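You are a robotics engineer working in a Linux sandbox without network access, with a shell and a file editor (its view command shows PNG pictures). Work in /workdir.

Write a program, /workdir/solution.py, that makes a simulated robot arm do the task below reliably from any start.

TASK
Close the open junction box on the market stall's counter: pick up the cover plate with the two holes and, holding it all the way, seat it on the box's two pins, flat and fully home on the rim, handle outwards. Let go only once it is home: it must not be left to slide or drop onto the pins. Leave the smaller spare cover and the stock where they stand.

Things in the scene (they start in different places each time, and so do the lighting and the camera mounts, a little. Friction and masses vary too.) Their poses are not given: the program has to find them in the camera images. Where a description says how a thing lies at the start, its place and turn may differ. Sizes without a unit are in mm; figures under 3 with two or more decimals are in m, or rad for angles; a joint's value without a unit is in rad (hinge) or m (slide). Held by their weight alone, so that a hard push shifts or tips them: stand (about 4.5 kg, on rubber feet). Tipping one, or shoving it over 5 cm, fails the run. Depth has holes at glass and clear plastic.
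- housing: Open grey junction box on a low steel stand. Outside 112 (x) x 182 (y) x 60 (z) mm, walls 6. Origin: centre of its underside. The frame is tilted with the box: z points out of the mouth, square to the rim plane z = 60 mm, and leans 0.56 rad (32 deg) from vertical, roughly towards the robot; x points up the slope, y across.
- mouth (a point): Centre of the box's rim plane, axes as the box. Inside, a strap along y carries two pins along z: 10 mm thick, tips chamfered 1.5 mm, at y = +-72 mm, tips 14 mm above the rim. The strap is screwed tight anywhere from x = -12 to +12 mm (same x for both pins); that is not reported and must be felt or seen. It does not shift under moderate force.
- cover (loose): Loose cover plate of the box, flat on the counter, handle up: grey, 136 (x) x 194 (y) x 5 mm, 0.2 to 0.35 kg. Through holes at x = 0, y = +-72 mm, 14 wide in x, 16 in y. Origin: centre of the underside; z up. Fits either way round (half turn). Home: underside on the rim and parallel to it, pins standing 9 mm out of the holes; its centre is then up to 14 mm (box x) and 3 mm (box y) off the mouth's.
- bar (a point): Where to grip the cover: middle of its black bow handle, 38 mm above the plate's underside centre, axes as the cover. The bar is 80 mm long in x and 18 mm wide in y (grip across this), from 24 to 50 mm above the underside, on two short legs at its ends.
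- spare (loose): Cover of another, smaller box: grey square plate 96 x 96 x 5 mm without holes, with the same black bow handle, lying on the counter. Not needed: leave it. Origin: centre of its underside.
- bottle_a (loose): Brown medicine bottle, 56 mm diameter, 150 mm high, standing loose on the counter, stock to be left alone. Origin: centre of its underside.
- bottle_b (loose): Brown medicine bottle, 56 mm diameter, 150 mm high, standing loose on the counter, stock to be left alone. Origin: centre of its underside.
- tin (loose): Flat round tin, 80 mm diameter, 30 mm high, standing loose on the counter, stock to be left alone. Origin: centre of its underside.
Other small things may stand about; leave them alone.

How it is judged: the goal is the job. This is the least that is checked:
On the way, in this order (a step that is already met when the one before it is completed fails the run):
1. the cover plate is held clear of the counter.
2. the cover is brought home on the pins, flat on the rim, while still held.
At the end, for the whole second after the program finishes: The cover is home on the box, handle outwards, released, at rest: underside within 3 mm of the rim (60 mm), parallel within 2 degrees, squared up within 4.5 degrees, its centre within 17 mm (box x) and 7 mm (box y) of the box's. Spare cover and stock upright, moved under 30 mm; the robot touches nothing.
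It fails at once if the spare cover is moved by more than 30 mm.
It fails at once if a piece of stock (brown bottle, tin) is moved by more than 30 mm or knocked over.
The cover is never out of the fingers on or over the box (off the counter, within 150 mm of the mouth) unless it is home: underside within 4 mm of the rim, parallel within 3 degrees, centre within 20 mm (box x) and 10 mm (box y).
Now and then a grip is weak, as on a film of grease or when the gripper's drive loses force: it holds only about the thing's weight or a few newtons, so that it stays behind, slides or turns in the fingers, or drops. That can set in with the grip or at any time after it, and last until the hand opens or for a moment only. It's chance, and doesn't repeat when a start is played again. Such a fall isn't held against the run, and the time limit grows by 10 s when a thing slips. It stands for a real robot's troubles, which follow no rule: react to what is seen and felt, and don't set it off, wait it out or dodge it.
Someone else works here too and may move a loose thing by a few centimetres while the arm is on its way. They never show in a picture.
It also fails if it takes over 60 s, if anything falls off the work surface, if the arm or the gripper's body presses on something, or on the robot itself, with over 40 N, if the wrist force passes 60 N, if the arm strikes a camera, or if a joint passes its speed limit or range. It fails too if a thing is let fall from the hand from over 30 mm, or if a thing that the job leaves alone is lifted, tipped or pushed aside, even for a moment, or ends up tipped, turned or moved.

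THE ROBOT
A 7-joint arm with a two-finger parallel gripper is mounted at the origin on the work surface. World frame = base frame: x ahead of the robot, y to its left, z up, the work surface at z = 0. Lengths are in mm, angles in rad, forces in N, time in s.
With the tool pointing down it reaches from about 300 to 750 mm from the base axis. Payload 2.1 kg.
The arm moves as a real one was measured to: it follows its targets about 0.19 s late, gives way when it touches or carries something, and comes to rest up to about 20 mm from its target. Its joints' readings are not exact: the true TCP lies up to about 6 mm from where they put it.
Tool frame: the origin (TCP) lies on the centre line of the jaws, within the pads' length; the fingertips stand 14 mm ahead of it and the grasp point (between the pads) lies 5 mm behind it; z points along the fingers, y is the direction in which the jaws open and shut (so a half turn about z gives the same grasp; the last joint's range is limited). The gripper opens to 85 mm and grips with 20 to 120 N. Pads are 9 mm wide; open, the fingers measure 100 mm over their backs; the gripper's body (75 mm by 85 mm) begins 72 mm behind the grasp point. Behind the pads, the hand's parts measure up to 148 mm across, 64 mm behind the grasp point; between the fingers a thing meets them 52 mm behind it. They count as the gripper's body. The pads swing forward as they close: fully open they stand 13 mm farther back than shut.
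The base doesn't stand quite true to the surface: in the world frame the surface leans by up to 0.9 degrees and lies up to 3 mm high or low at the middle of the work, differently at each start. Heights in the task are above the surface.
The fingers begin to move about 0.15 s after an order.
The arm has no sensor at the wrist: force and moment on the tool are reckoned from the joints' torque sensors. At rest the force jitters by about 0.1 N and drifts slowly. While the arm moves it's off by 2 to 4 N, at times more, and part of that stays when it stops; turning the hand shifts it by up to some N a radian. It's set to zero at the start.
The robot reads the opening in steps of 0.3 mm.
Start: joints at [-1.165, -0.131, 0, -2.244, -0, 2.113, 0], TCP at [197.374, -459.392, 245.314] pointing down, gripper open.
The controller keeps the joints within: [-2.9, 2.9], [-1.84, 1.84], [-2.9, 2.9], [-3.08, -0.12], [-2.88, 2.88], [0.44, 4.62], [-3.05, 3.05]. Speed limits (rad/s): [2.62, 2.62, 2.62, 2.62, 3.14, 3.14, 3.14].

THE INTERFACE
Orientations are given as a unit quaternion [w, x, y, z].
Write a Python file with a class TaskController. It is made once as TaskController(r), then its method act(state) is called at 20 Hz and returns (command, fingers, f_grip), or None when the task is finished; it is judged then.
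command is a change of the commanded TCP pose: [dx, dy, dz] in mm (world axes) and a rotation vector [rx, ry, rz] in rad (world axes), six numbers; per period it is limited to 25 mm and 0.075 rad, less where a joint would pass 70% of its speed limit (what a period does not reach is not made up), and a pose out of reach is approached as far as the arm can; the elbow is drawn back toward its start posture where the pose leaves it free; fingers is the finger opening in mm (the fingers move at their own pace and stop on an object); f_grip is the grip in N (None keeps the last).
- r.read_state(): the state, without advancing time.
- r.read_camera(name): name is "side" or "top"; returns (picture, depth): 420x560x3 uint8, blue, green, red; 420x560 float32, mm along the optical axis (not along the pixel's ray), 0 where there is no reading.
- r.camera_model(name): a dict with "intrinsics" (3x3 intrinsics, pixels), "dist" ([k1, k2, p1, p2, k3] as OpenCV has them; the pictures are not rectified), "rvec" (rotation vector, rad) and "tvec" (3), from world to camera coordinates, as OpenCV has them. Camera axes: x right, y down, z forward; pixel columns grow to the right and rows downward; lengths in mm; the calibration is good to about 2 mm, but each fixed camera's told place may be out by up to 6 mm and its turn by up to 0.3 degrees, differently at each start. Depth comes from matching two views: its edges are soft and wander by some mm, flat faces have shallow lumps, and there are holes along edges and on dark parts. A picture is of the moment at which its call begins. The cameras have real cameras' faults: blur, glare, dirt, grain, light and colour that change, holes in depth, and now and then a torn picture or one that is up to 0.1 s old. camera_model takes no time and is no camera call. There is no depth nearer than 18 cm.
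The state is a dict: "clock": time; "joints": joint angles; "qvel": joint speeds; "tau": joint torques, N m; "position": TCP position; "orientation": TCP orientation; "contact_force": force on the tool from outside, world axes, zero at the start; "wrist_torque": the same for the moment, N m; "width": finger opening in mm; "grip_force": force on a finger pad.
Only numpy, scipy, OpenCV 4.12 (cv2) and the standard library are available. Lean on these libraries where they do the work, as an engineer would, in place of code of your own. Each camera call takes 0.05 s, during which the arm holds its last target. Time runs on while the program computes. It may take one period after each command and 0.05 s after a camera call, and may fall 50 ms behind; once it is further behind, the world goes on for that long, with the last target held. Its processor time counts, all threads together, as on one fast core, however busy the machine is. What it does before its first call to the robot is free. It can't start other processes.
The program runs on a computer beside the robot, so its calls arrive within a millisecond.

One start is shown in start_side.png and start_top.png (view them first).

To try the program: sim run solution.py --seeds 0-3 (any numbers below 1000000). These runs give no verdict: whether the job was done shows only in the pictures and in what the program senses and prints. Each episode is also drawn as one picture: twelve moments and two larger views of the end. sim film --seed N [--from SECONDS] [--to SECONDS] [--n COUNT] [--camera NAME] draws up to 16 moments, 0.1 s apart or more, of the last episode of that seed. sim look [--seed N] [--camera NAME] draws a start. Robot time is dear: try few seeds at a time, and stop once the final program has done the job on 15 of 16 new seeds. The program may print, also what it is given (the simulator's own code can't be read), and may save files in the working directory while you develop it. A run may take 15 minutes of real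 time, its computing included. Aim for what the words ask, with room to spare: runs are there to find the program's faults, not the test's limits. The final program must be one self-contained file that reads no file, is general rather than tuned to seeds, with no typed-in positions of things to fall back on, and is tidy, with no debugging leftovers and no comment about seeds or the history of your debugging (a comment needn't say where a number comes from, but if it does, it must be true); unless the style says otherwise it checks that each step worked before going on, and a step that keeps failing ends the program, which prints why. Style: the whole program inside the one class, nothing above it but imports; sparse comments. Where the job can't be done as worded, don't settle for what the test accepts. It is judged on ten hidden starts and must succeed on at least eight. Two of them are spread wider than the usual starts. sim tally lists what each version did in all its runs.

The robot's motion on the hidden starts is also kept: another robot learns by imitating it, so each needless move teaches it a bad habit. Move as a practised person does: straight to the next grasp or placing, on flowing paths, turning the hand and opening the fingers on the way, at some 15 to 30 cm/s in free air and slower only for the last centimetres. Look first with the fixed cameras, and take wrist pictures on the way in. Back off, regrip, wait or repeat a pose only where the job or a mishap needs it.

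View /workdir/start_side.png

View /workdir/start_top.png

```bash
cd /workdir; ls -la; sim --help; nproc; python3 -V; python3 -c "import matplotlib"
```

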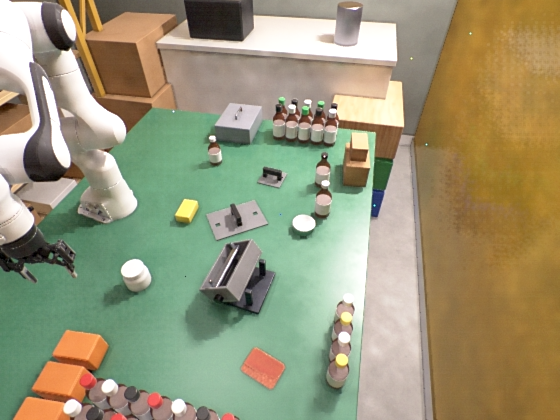

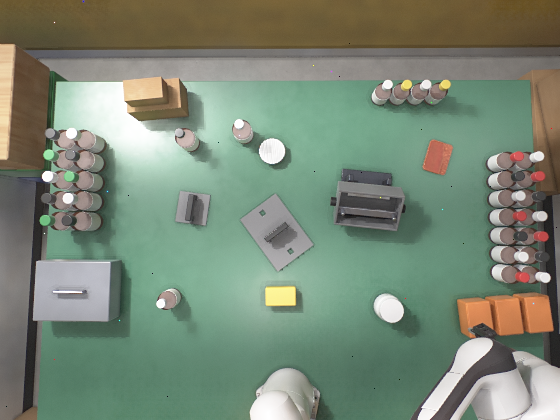

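```text
total 624
drwxr-xr-x  3 agent agent   4096 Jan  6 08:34 .
drwxr-xr-x 23 root  root    4096 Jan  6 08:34 ..
drwxr-xr-x  2 agent agent   4096 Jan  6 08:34 pics
-rw-r--r--  1 agent agent 324154 Jan  1  1970 start_side.png
-rw-r--r--  1 agent agent 298390 Jan  1  1970 start_top.png
usage: sim [-h] {run,look,film,tally} ...

positional arguments:
  {run,look,film,tally}

options:
  -h, --help            show this help message and exit
4
Python 3.13.15
Traceback (most recent call last):
  File "<string>", line 1, in <module>
    import matplotlib
ModuleNotFoundError: No module named 'matplotlib'
```

```bash
cd /workdir; sim run --help; sim look --help; sim film --help; sim tally; ls pics
cat > grab.py <<'E'
import numpy as np, pickle, time, os
class TaskController:
    def __init__(s, r):
        s.r=r
    def act(s, st):
        d={'st':st}
        for c in ('top','side'):
            d[c]=[s.r.read_camera(c) for _ in range(4)]
            d[c+'_m']=s.r.camera_model(c)
        os.makedirs('data',exist_ok=True)
        n=len(os.listdir('data'))
        pickle.dump(d,open('data/g%02d_%d.pkl'%(n,os.getpid()),'wb'))
        print(n,st,d['top_m'],d['side_m'])
        return None
E
sim run grab.py --seeds 0-0; ls data pics
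```

```text
usage: sim run [-h] [--seeds SEEDS] [--film] program

positional arguments:
  program

options:
  -h, --help     show this help message and exit
  --seeds SEEDS
  --film
usage: sim look [-h] [--seed SEED] [--camera CAMERA]

options:
  -h, --help       show this help message and exit
  --seed SEED
  --camera CAMERA
usage: sim film [-h] [--seed SEED] [--from START] [--to STOP] [--n N]
                [--camera CAMERA]

options:
  -h, --help       show this help message and exit
  --seed SEED
  --from START
  --to STOP
  --n N
  --camera CAMERA
no runs yet
seed 0: ran (1.7 s)
  peaks (forces smoothed over 0.04 s; joint_speed as a share of its limit): {'wrist_N': 0.06, 'joint_speed': 0.0}
  printed:
    0 {'clock': 0.0, 'joints': array([-1.16502367e+00, -1.27864718e-01,  4.53223726e-05, -2.24606333e+00,
            1.23402079e-07,  2.11239941e+00,  4.46239205e-05]), 'qvel': array([-1.12096554e-03, -2.11358152e-04, -1.15470971e-03, -2.87488170e-04,
            2.44854897e-04,  1.89136251e-03,  2.11936761e-06]), 'tau': array([ -0.10925101, -26.94201537,  -0.21215064,  23.85432267,
             0.68111553,   2.58846399,   0.05076487]), 'position': array([ 196.87490242, -458.20392984,  242.59313595]), 'orientation': array([-0.00159266,  0.83508002, -0.55012085, -0.00242304]), 'contact_force': array([0., 0., 0.]), 'wrist_torque': array([-0.00288492, -0.00186607, -0.00433938]), 'grip_force': 0.0, 'width': 85.26} {'intrinsics': array([[428.39125,   0.     , 276.79625],
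           [  0.     , 428.39125, 189.97875],
           [  0.     ,   0.     ,   1.     ]]), 'dist': array([0., 0., 0., 0., 0.]), 'rvec': array([ 2.15481685, -2.17146463,  0.10984388]), 'tvec': array([   7.65977179,  622.89229063, 1244.82243747])} {'intrinsics': array([[344.4525 ,   0.     , 272.12375],
           [  0.     , 343.56   , 211.46875],
           [  0.     ,   0.     ,   1.     ]]), 'dist': array([-0.05142,  0.05377, -0.00019,  0.00067, -0.01749]), 'rvec': array([ 2.32789701,  0.33026173, -0.12674262]), 'tvec': array([-595.66466951,  -57.02993586, 1310.99120565])}
1 run
data:
g00_883.pkl

pics:
```

```bash
cd /workdir; sim run grab.py --seeds 1-11 | grep -E "^seed"; ls data pics; cat > v.py <<'E'
import pickle,glob,cv2,numpy as np
fs=sorted(glob.glob('data/g*'))
D=[pickle.load(open(f,'rb')) for f in fs]
for c in('top','side'):
    ims=[d[c][0][0] for d in D[:12]]
    cv2.imwrite(f'all_{c}.png',np.vstack([np.hstack(ims[i*3:i*3+3]) for i in range(4)]))
for d in D:
    for c in('top','side'):
        m=d[c+'_m'];R=cv2.Rodrigues(m['rvec'])[0];print(c,(-R.T@m['tvec']).round(),m['intrinsics'][0],m['dist'],end=' | ')
    print()
E
python3 v.py
```

View /workdir/all_top.png

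View /workdir/all_side.png

```text
seed 1: ran (1.7 s)
seed 2: ran (1.7 s)
seed 3: ran (1.7 s)
seed 4: ran (1.7 s)
seed 5: ran (1.7 s)
seed 6: ran (1.7 s)
seed 7: ran (1.7 s)
seed 8: ran (1.7 s)
seed 9: ran (1.7 s)
seed 10: ran (1.7 s)
seed 11: ran (1.7 s)
data:
g00_883.pkl
g01_1313.pkl
g02_1311.pkl
g03_1314.pkl
g04_1310.pkl
g05_2926.pkl
g06_2932.pkl
g07_2929.pkl
g08_2935.pkl
g09_4545.pkl
g10_4542.pkl
g11_4548.pkl

pics:
top [ 486.   -4. 1305.] [428.39125   0.      276.79625] [0. 0. 0. 0. 0.] | side [ 833. -776.  883.] [344.4525    0.      272.12375] [-0.05142  0.05377 -0.00019  0.00067 -0.01749] | 
top [ 476.   20. 1328.] [428.39125   0.      276.79625] [0. 0. 0. 0. 0.] | side [ 826. -760.  916.] [344.4525    0.      272.12375] [-0.05142  0.05377 -0.00019  0.00067 -0.01749] | 
top [ 472.   11. 1325.] [428.39125   0.      276.79625] [0. 0. 0. 0. 0.] | side [ 799. -748.  885.] [344.4525    0.      272.12375] [-0.05142  0.05377 -0.00019  0.00067 -0.01749] | 
top [ 480.    7. 1331.] [428.39125   0.      276.79625] [0. 0. 0. 0. 0.] | side [ 856. -779.  919.] [344.4525    0.      272.12375] [-0.05142  0.05377 -0.00019  0.00067 -0.01749] | 
top [ 484.   18. 1325.] [428.39125   0.      276.79625] [0. 0. 0. 0. 0.] | side [ 844. -753.  900.] [344.4525    0.      272.12375] [-0.05142  0.05377 -0.00019  0.00067 -0.01749] | 
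top [ 478.   12. 1313.] [428.39125   0.      276.79625] [0. 0. 0. 0. 0.] | side [ 816. -769.  896.] [344.4525    0.      272.12375] [-0.05142  0.05377 -0.00019  0.00067 -0.01749] | 
top [ 455.   -8. 1307.] [428.39125   0.      276.79625] [0. 0. 0. 0. 0.] | side [ 808. -784.  901.] [344.4525    0.      272.12375] [-0.05142  0.05377 -0.00019  0.00067 -0.01749] | 
top [ 5.19e+02 -1.00e+00  1.32e+03] [428.39125   0.      276.79625] [0. 0. 0. 0. 0.] | side [ 843. -770.  899.] [344.4525    0.      272.12375] [-0.05142  0.05377 -0.00019  0.00067 -0.01749] | 
top [ 507.   27. 1319.] [428.39125   0.      276.79625] [0. 0. 0. 0. 0.] | side [ 853. -766.  926.] [344.4525    0.      272.12375] [-0.05142  0.05377 -0.00019  0.00067 -0.01749] | 
top [ 518.   -0. 1336.] [428.39125   0.      276.79625] [0. 0. 0. 0. 0.] | side [ 860. -755.  921.] [344.4525    0.      272.12375] [-0.05142  0.05377 -0.00019  0.00067 -0.01749] | 
top [ 491.   23. 1328.] [428.39125   0.      276.79625] [0. 0. 0. 0. 0.] | side [ 855. -747.  911.] [344.4525    0.      272.12375] [-0.05142  0.05377 -0.00019  0.00067 -0.01749] | 
top [ 467.   15. 1330.] [428.39125   0.      276.79625] [0. 0. 0. 0. 0.] | side [ 834. -766.  932.] [344.4525    0.      272.12375] [-0.05142  0.05377 -0.00019  0.00067 -0.01749] |
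```

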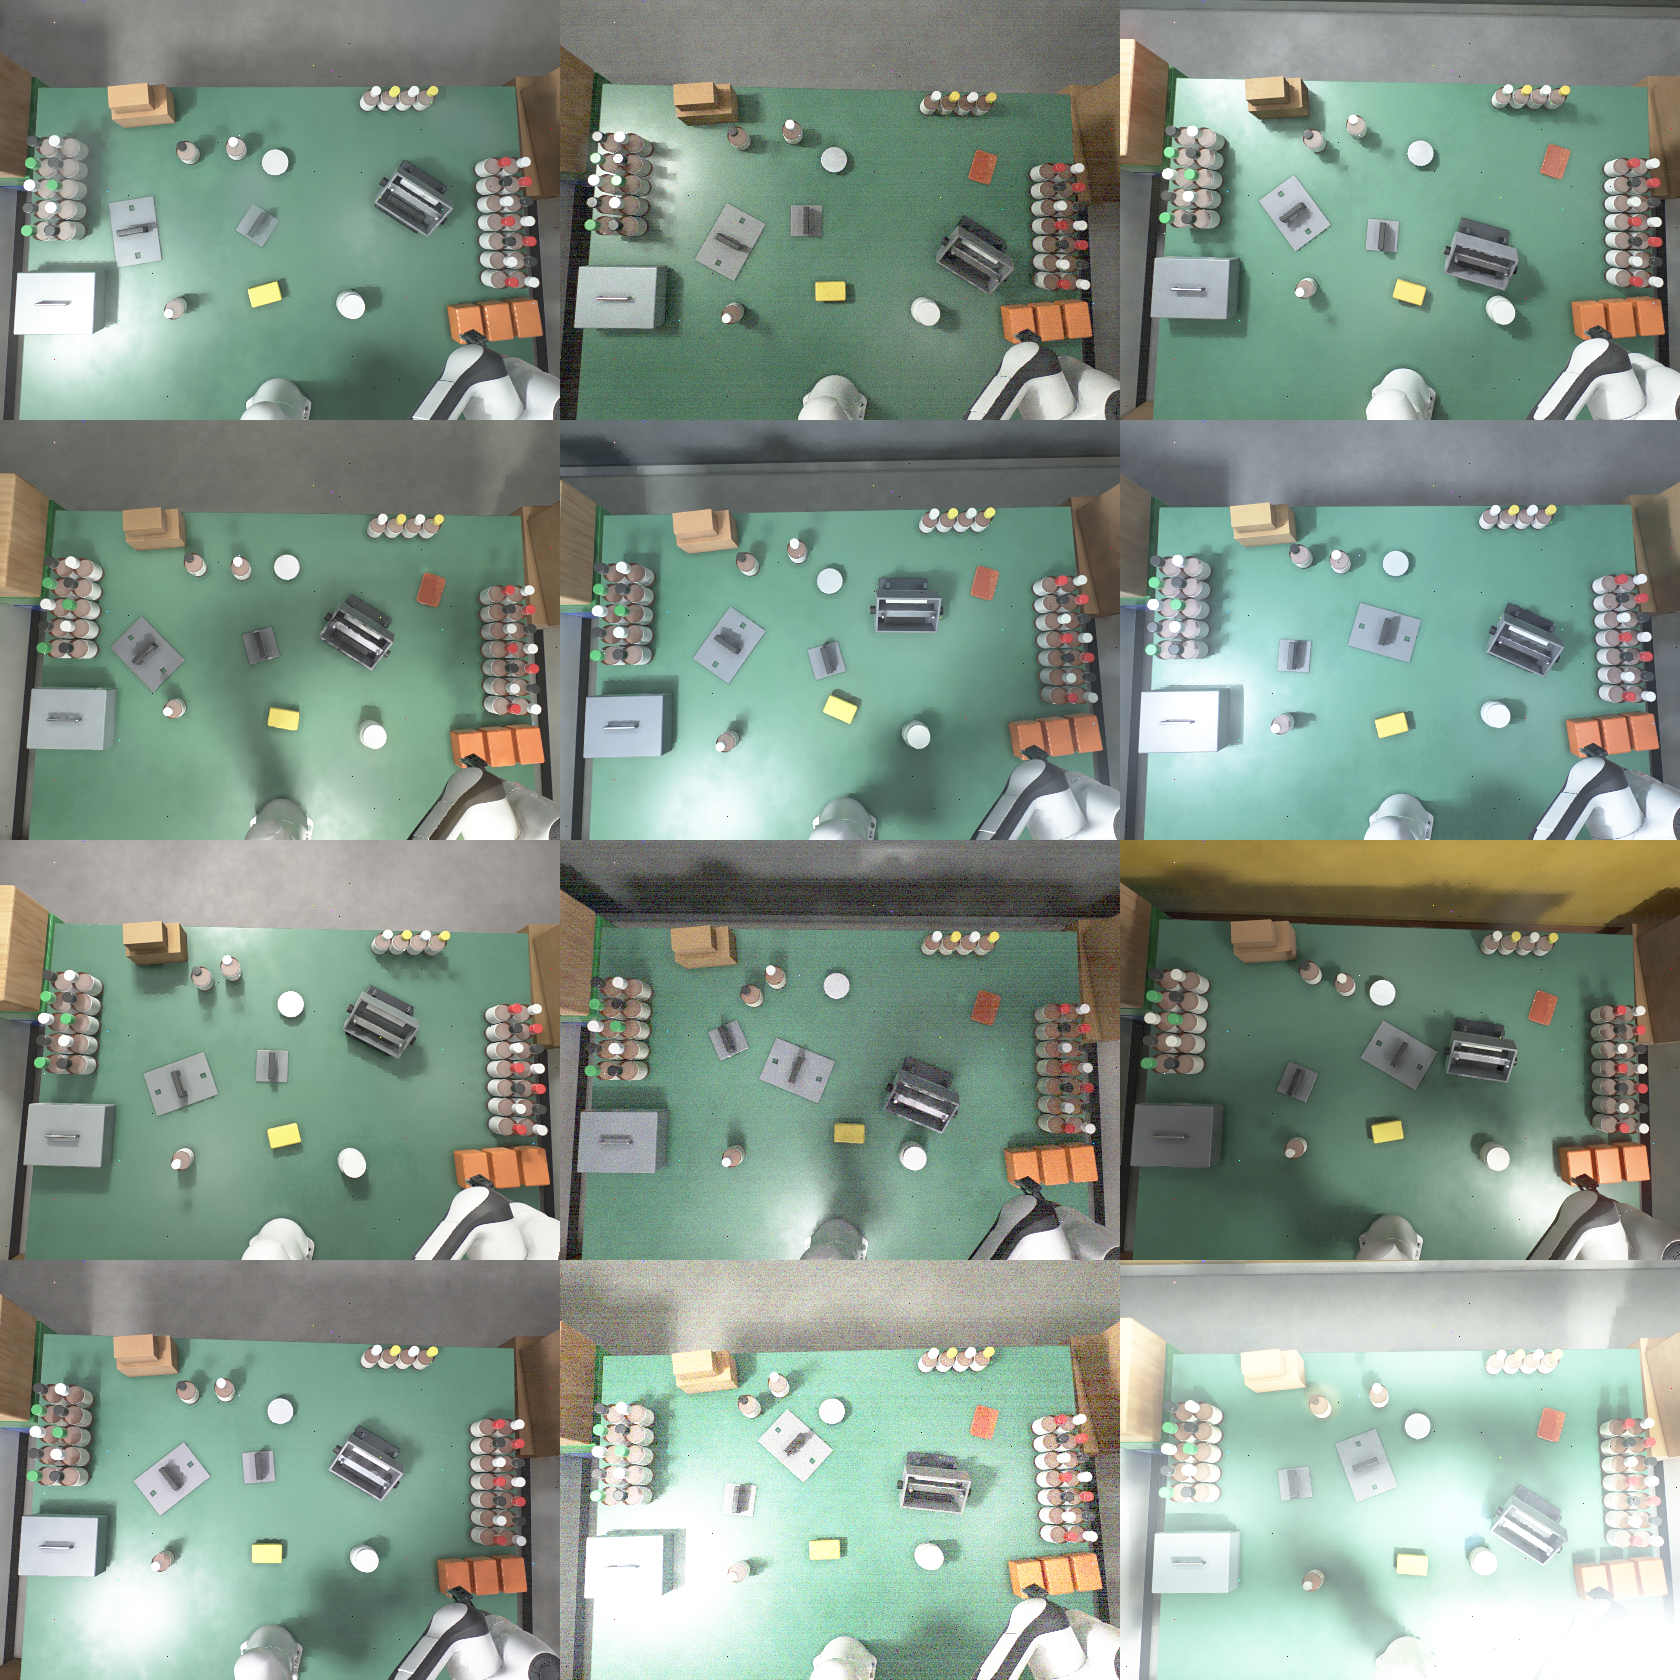

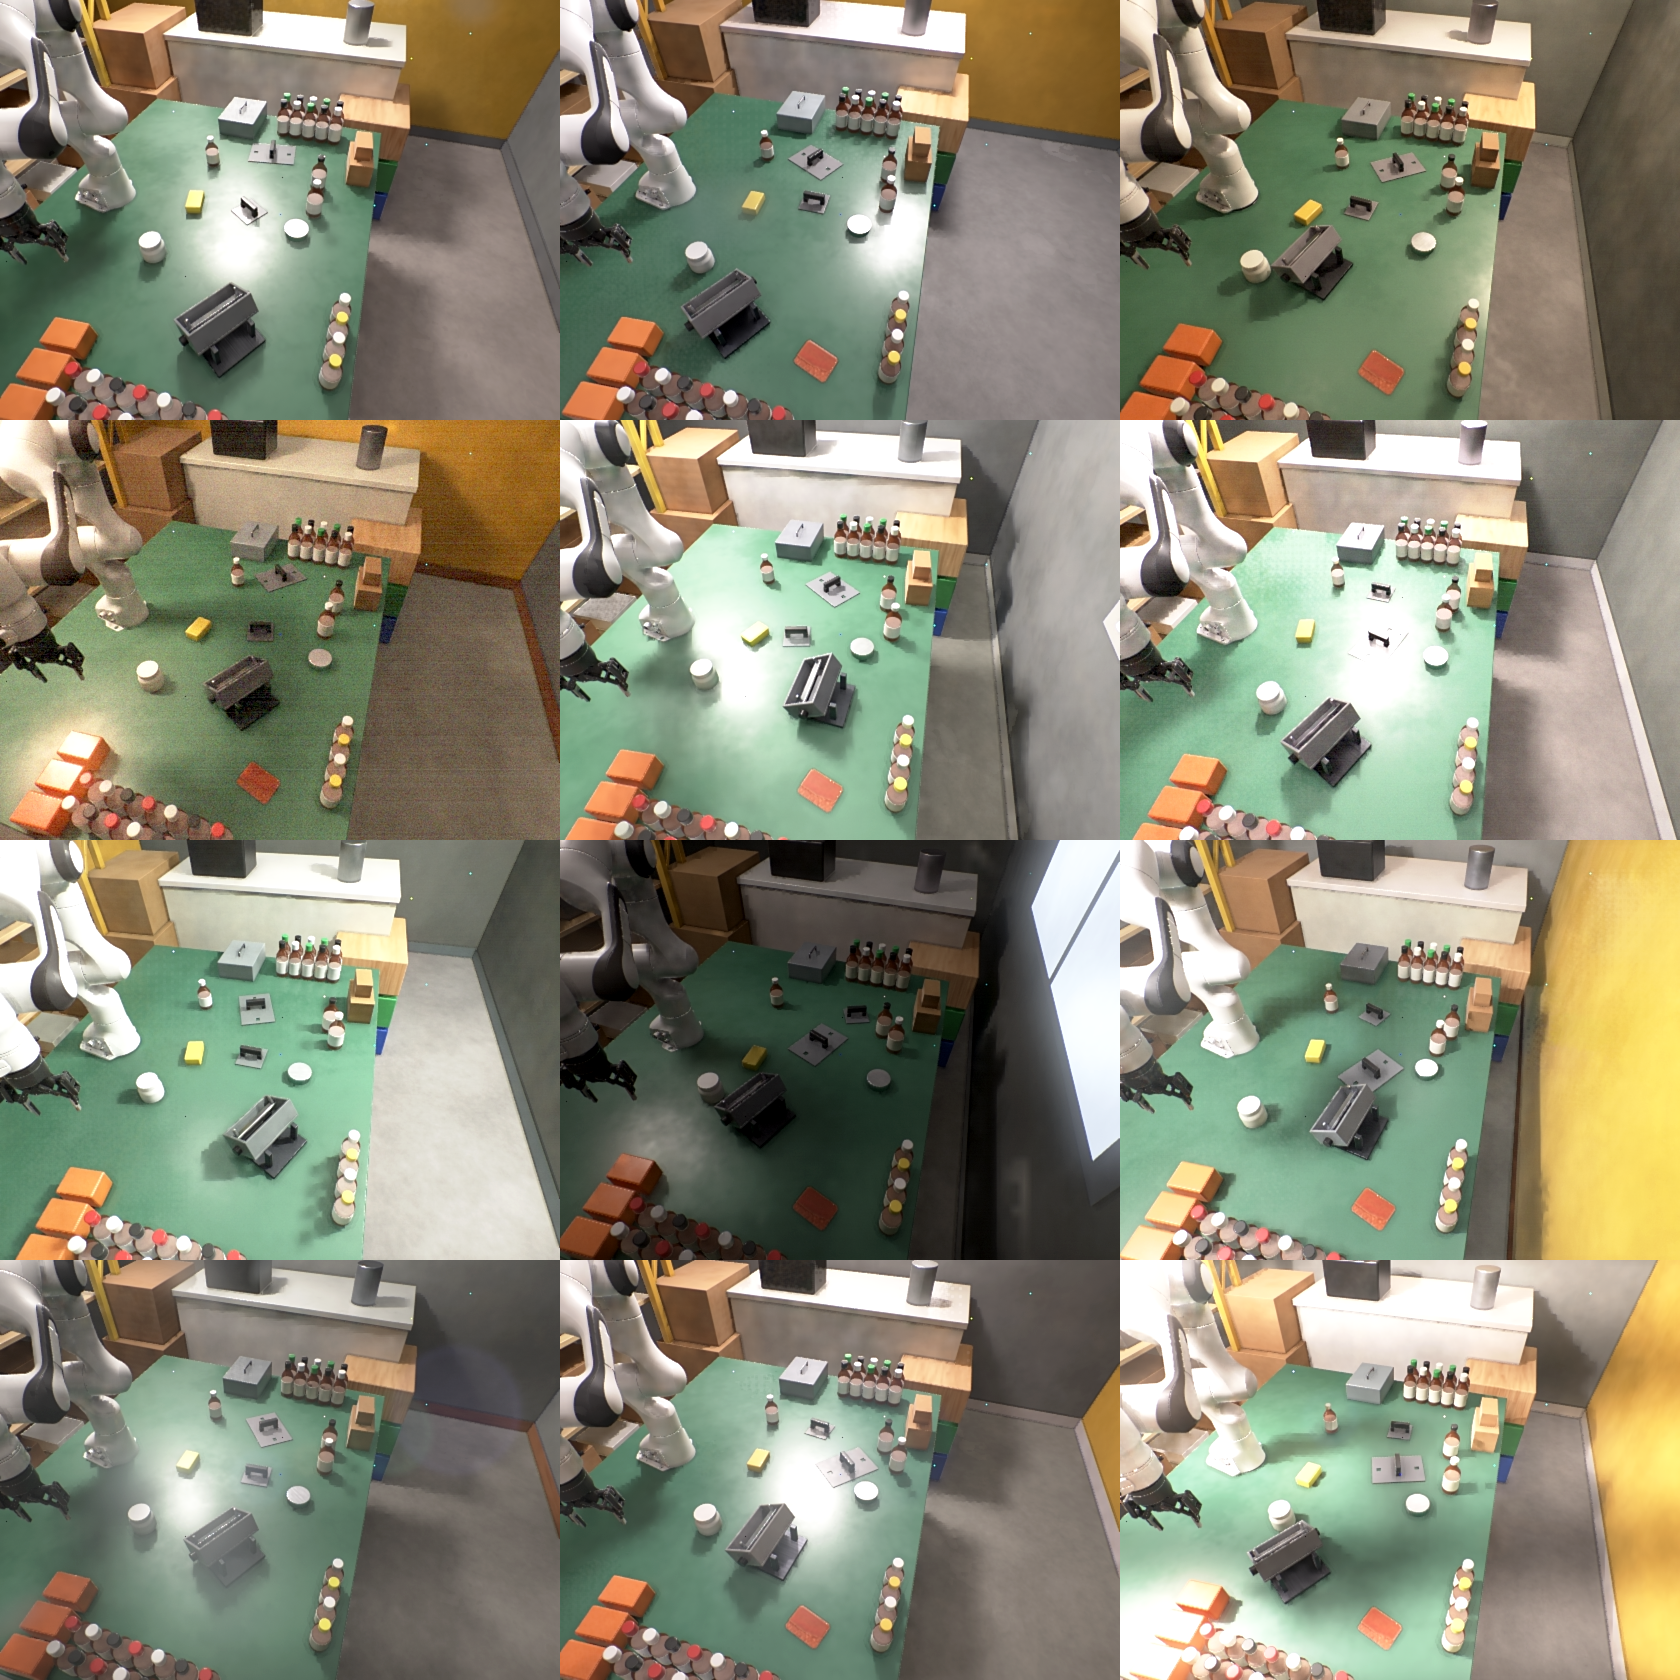

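```bash
cd /workdir; cat > u.py <<'E'
import pickle,glob,cv2,numpy as np
fs=sorted(glob.glob('data/g*'))
D=[pickle.load(open(f,'rb')) for f in fs]
def cloud(m,dep):
    v,u=np.mgrid[:420,:560]
    n=cv2.undistortPoints(np.stack([u,v],-1).reshape(-1,1,2).astype(np.float32),m['intrinsics'],m['dist']).reshape(420,560,2)
    P=np.concatenate([n,np.ones((420,560,1))],-1)*dep[...,None]
    R=cv2.Rodrigues(m['rvec'])[0]
    return (P-m['tvec'])@R
def col(z,lo,hi,ok):
    c=cv2.applyColorMap(np.clip((z-lo)/(hi-lo)*255,0,255).astype(np.uint8),cv2.COLORMAP_TURBO);c[~ok]=0;return c
E
cat > v.py <<'E'
from u import *
rows=[]
for i in (0,7,11):
  for c in ('top','side'):
    im,dep=D[i][c][0];P=cloud(D[i][c+'_m'],dep)
    rows.append(np.hstack([im,col(P[...,2],-20,200,dep>0),col(P[...,2],-15,25,dep>0)]))
cv2.imwrite('a.png',np.vstack(rows[:4]))
rows=[]
for i,(tu,tv),(su,sv) in ((0,(415,200),(220,325)),(4,(347,185),(258,270)),(7,(362,255),(195,265)),(11,(408,265),(165,295))):
  r=[]
  for c,(u,v) in (('top',(tu,tv)),('side',(su,sv))):
    im=np.mean([x[0] for x in D[i][c]],0).astype(np.uint8);dep=D[i][c][0][1];P=cloud(D[i][c+'_m'],dep)
    for a,it in ((im,cv2.INTER_CUBIC),(col(P[...,2],0,200,dep>0),0)):
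      r.append(cv2.resize(a[v-55:v+55,u-55:u+55],None,fx=4,fy=4,interpolation=it))
  rows.append(np.hstack(r))
cv2.imwrite('b.png',np.vstack(rows))
E
python3 v.py
```

View /workdir/a.png

View /workdir/b.png

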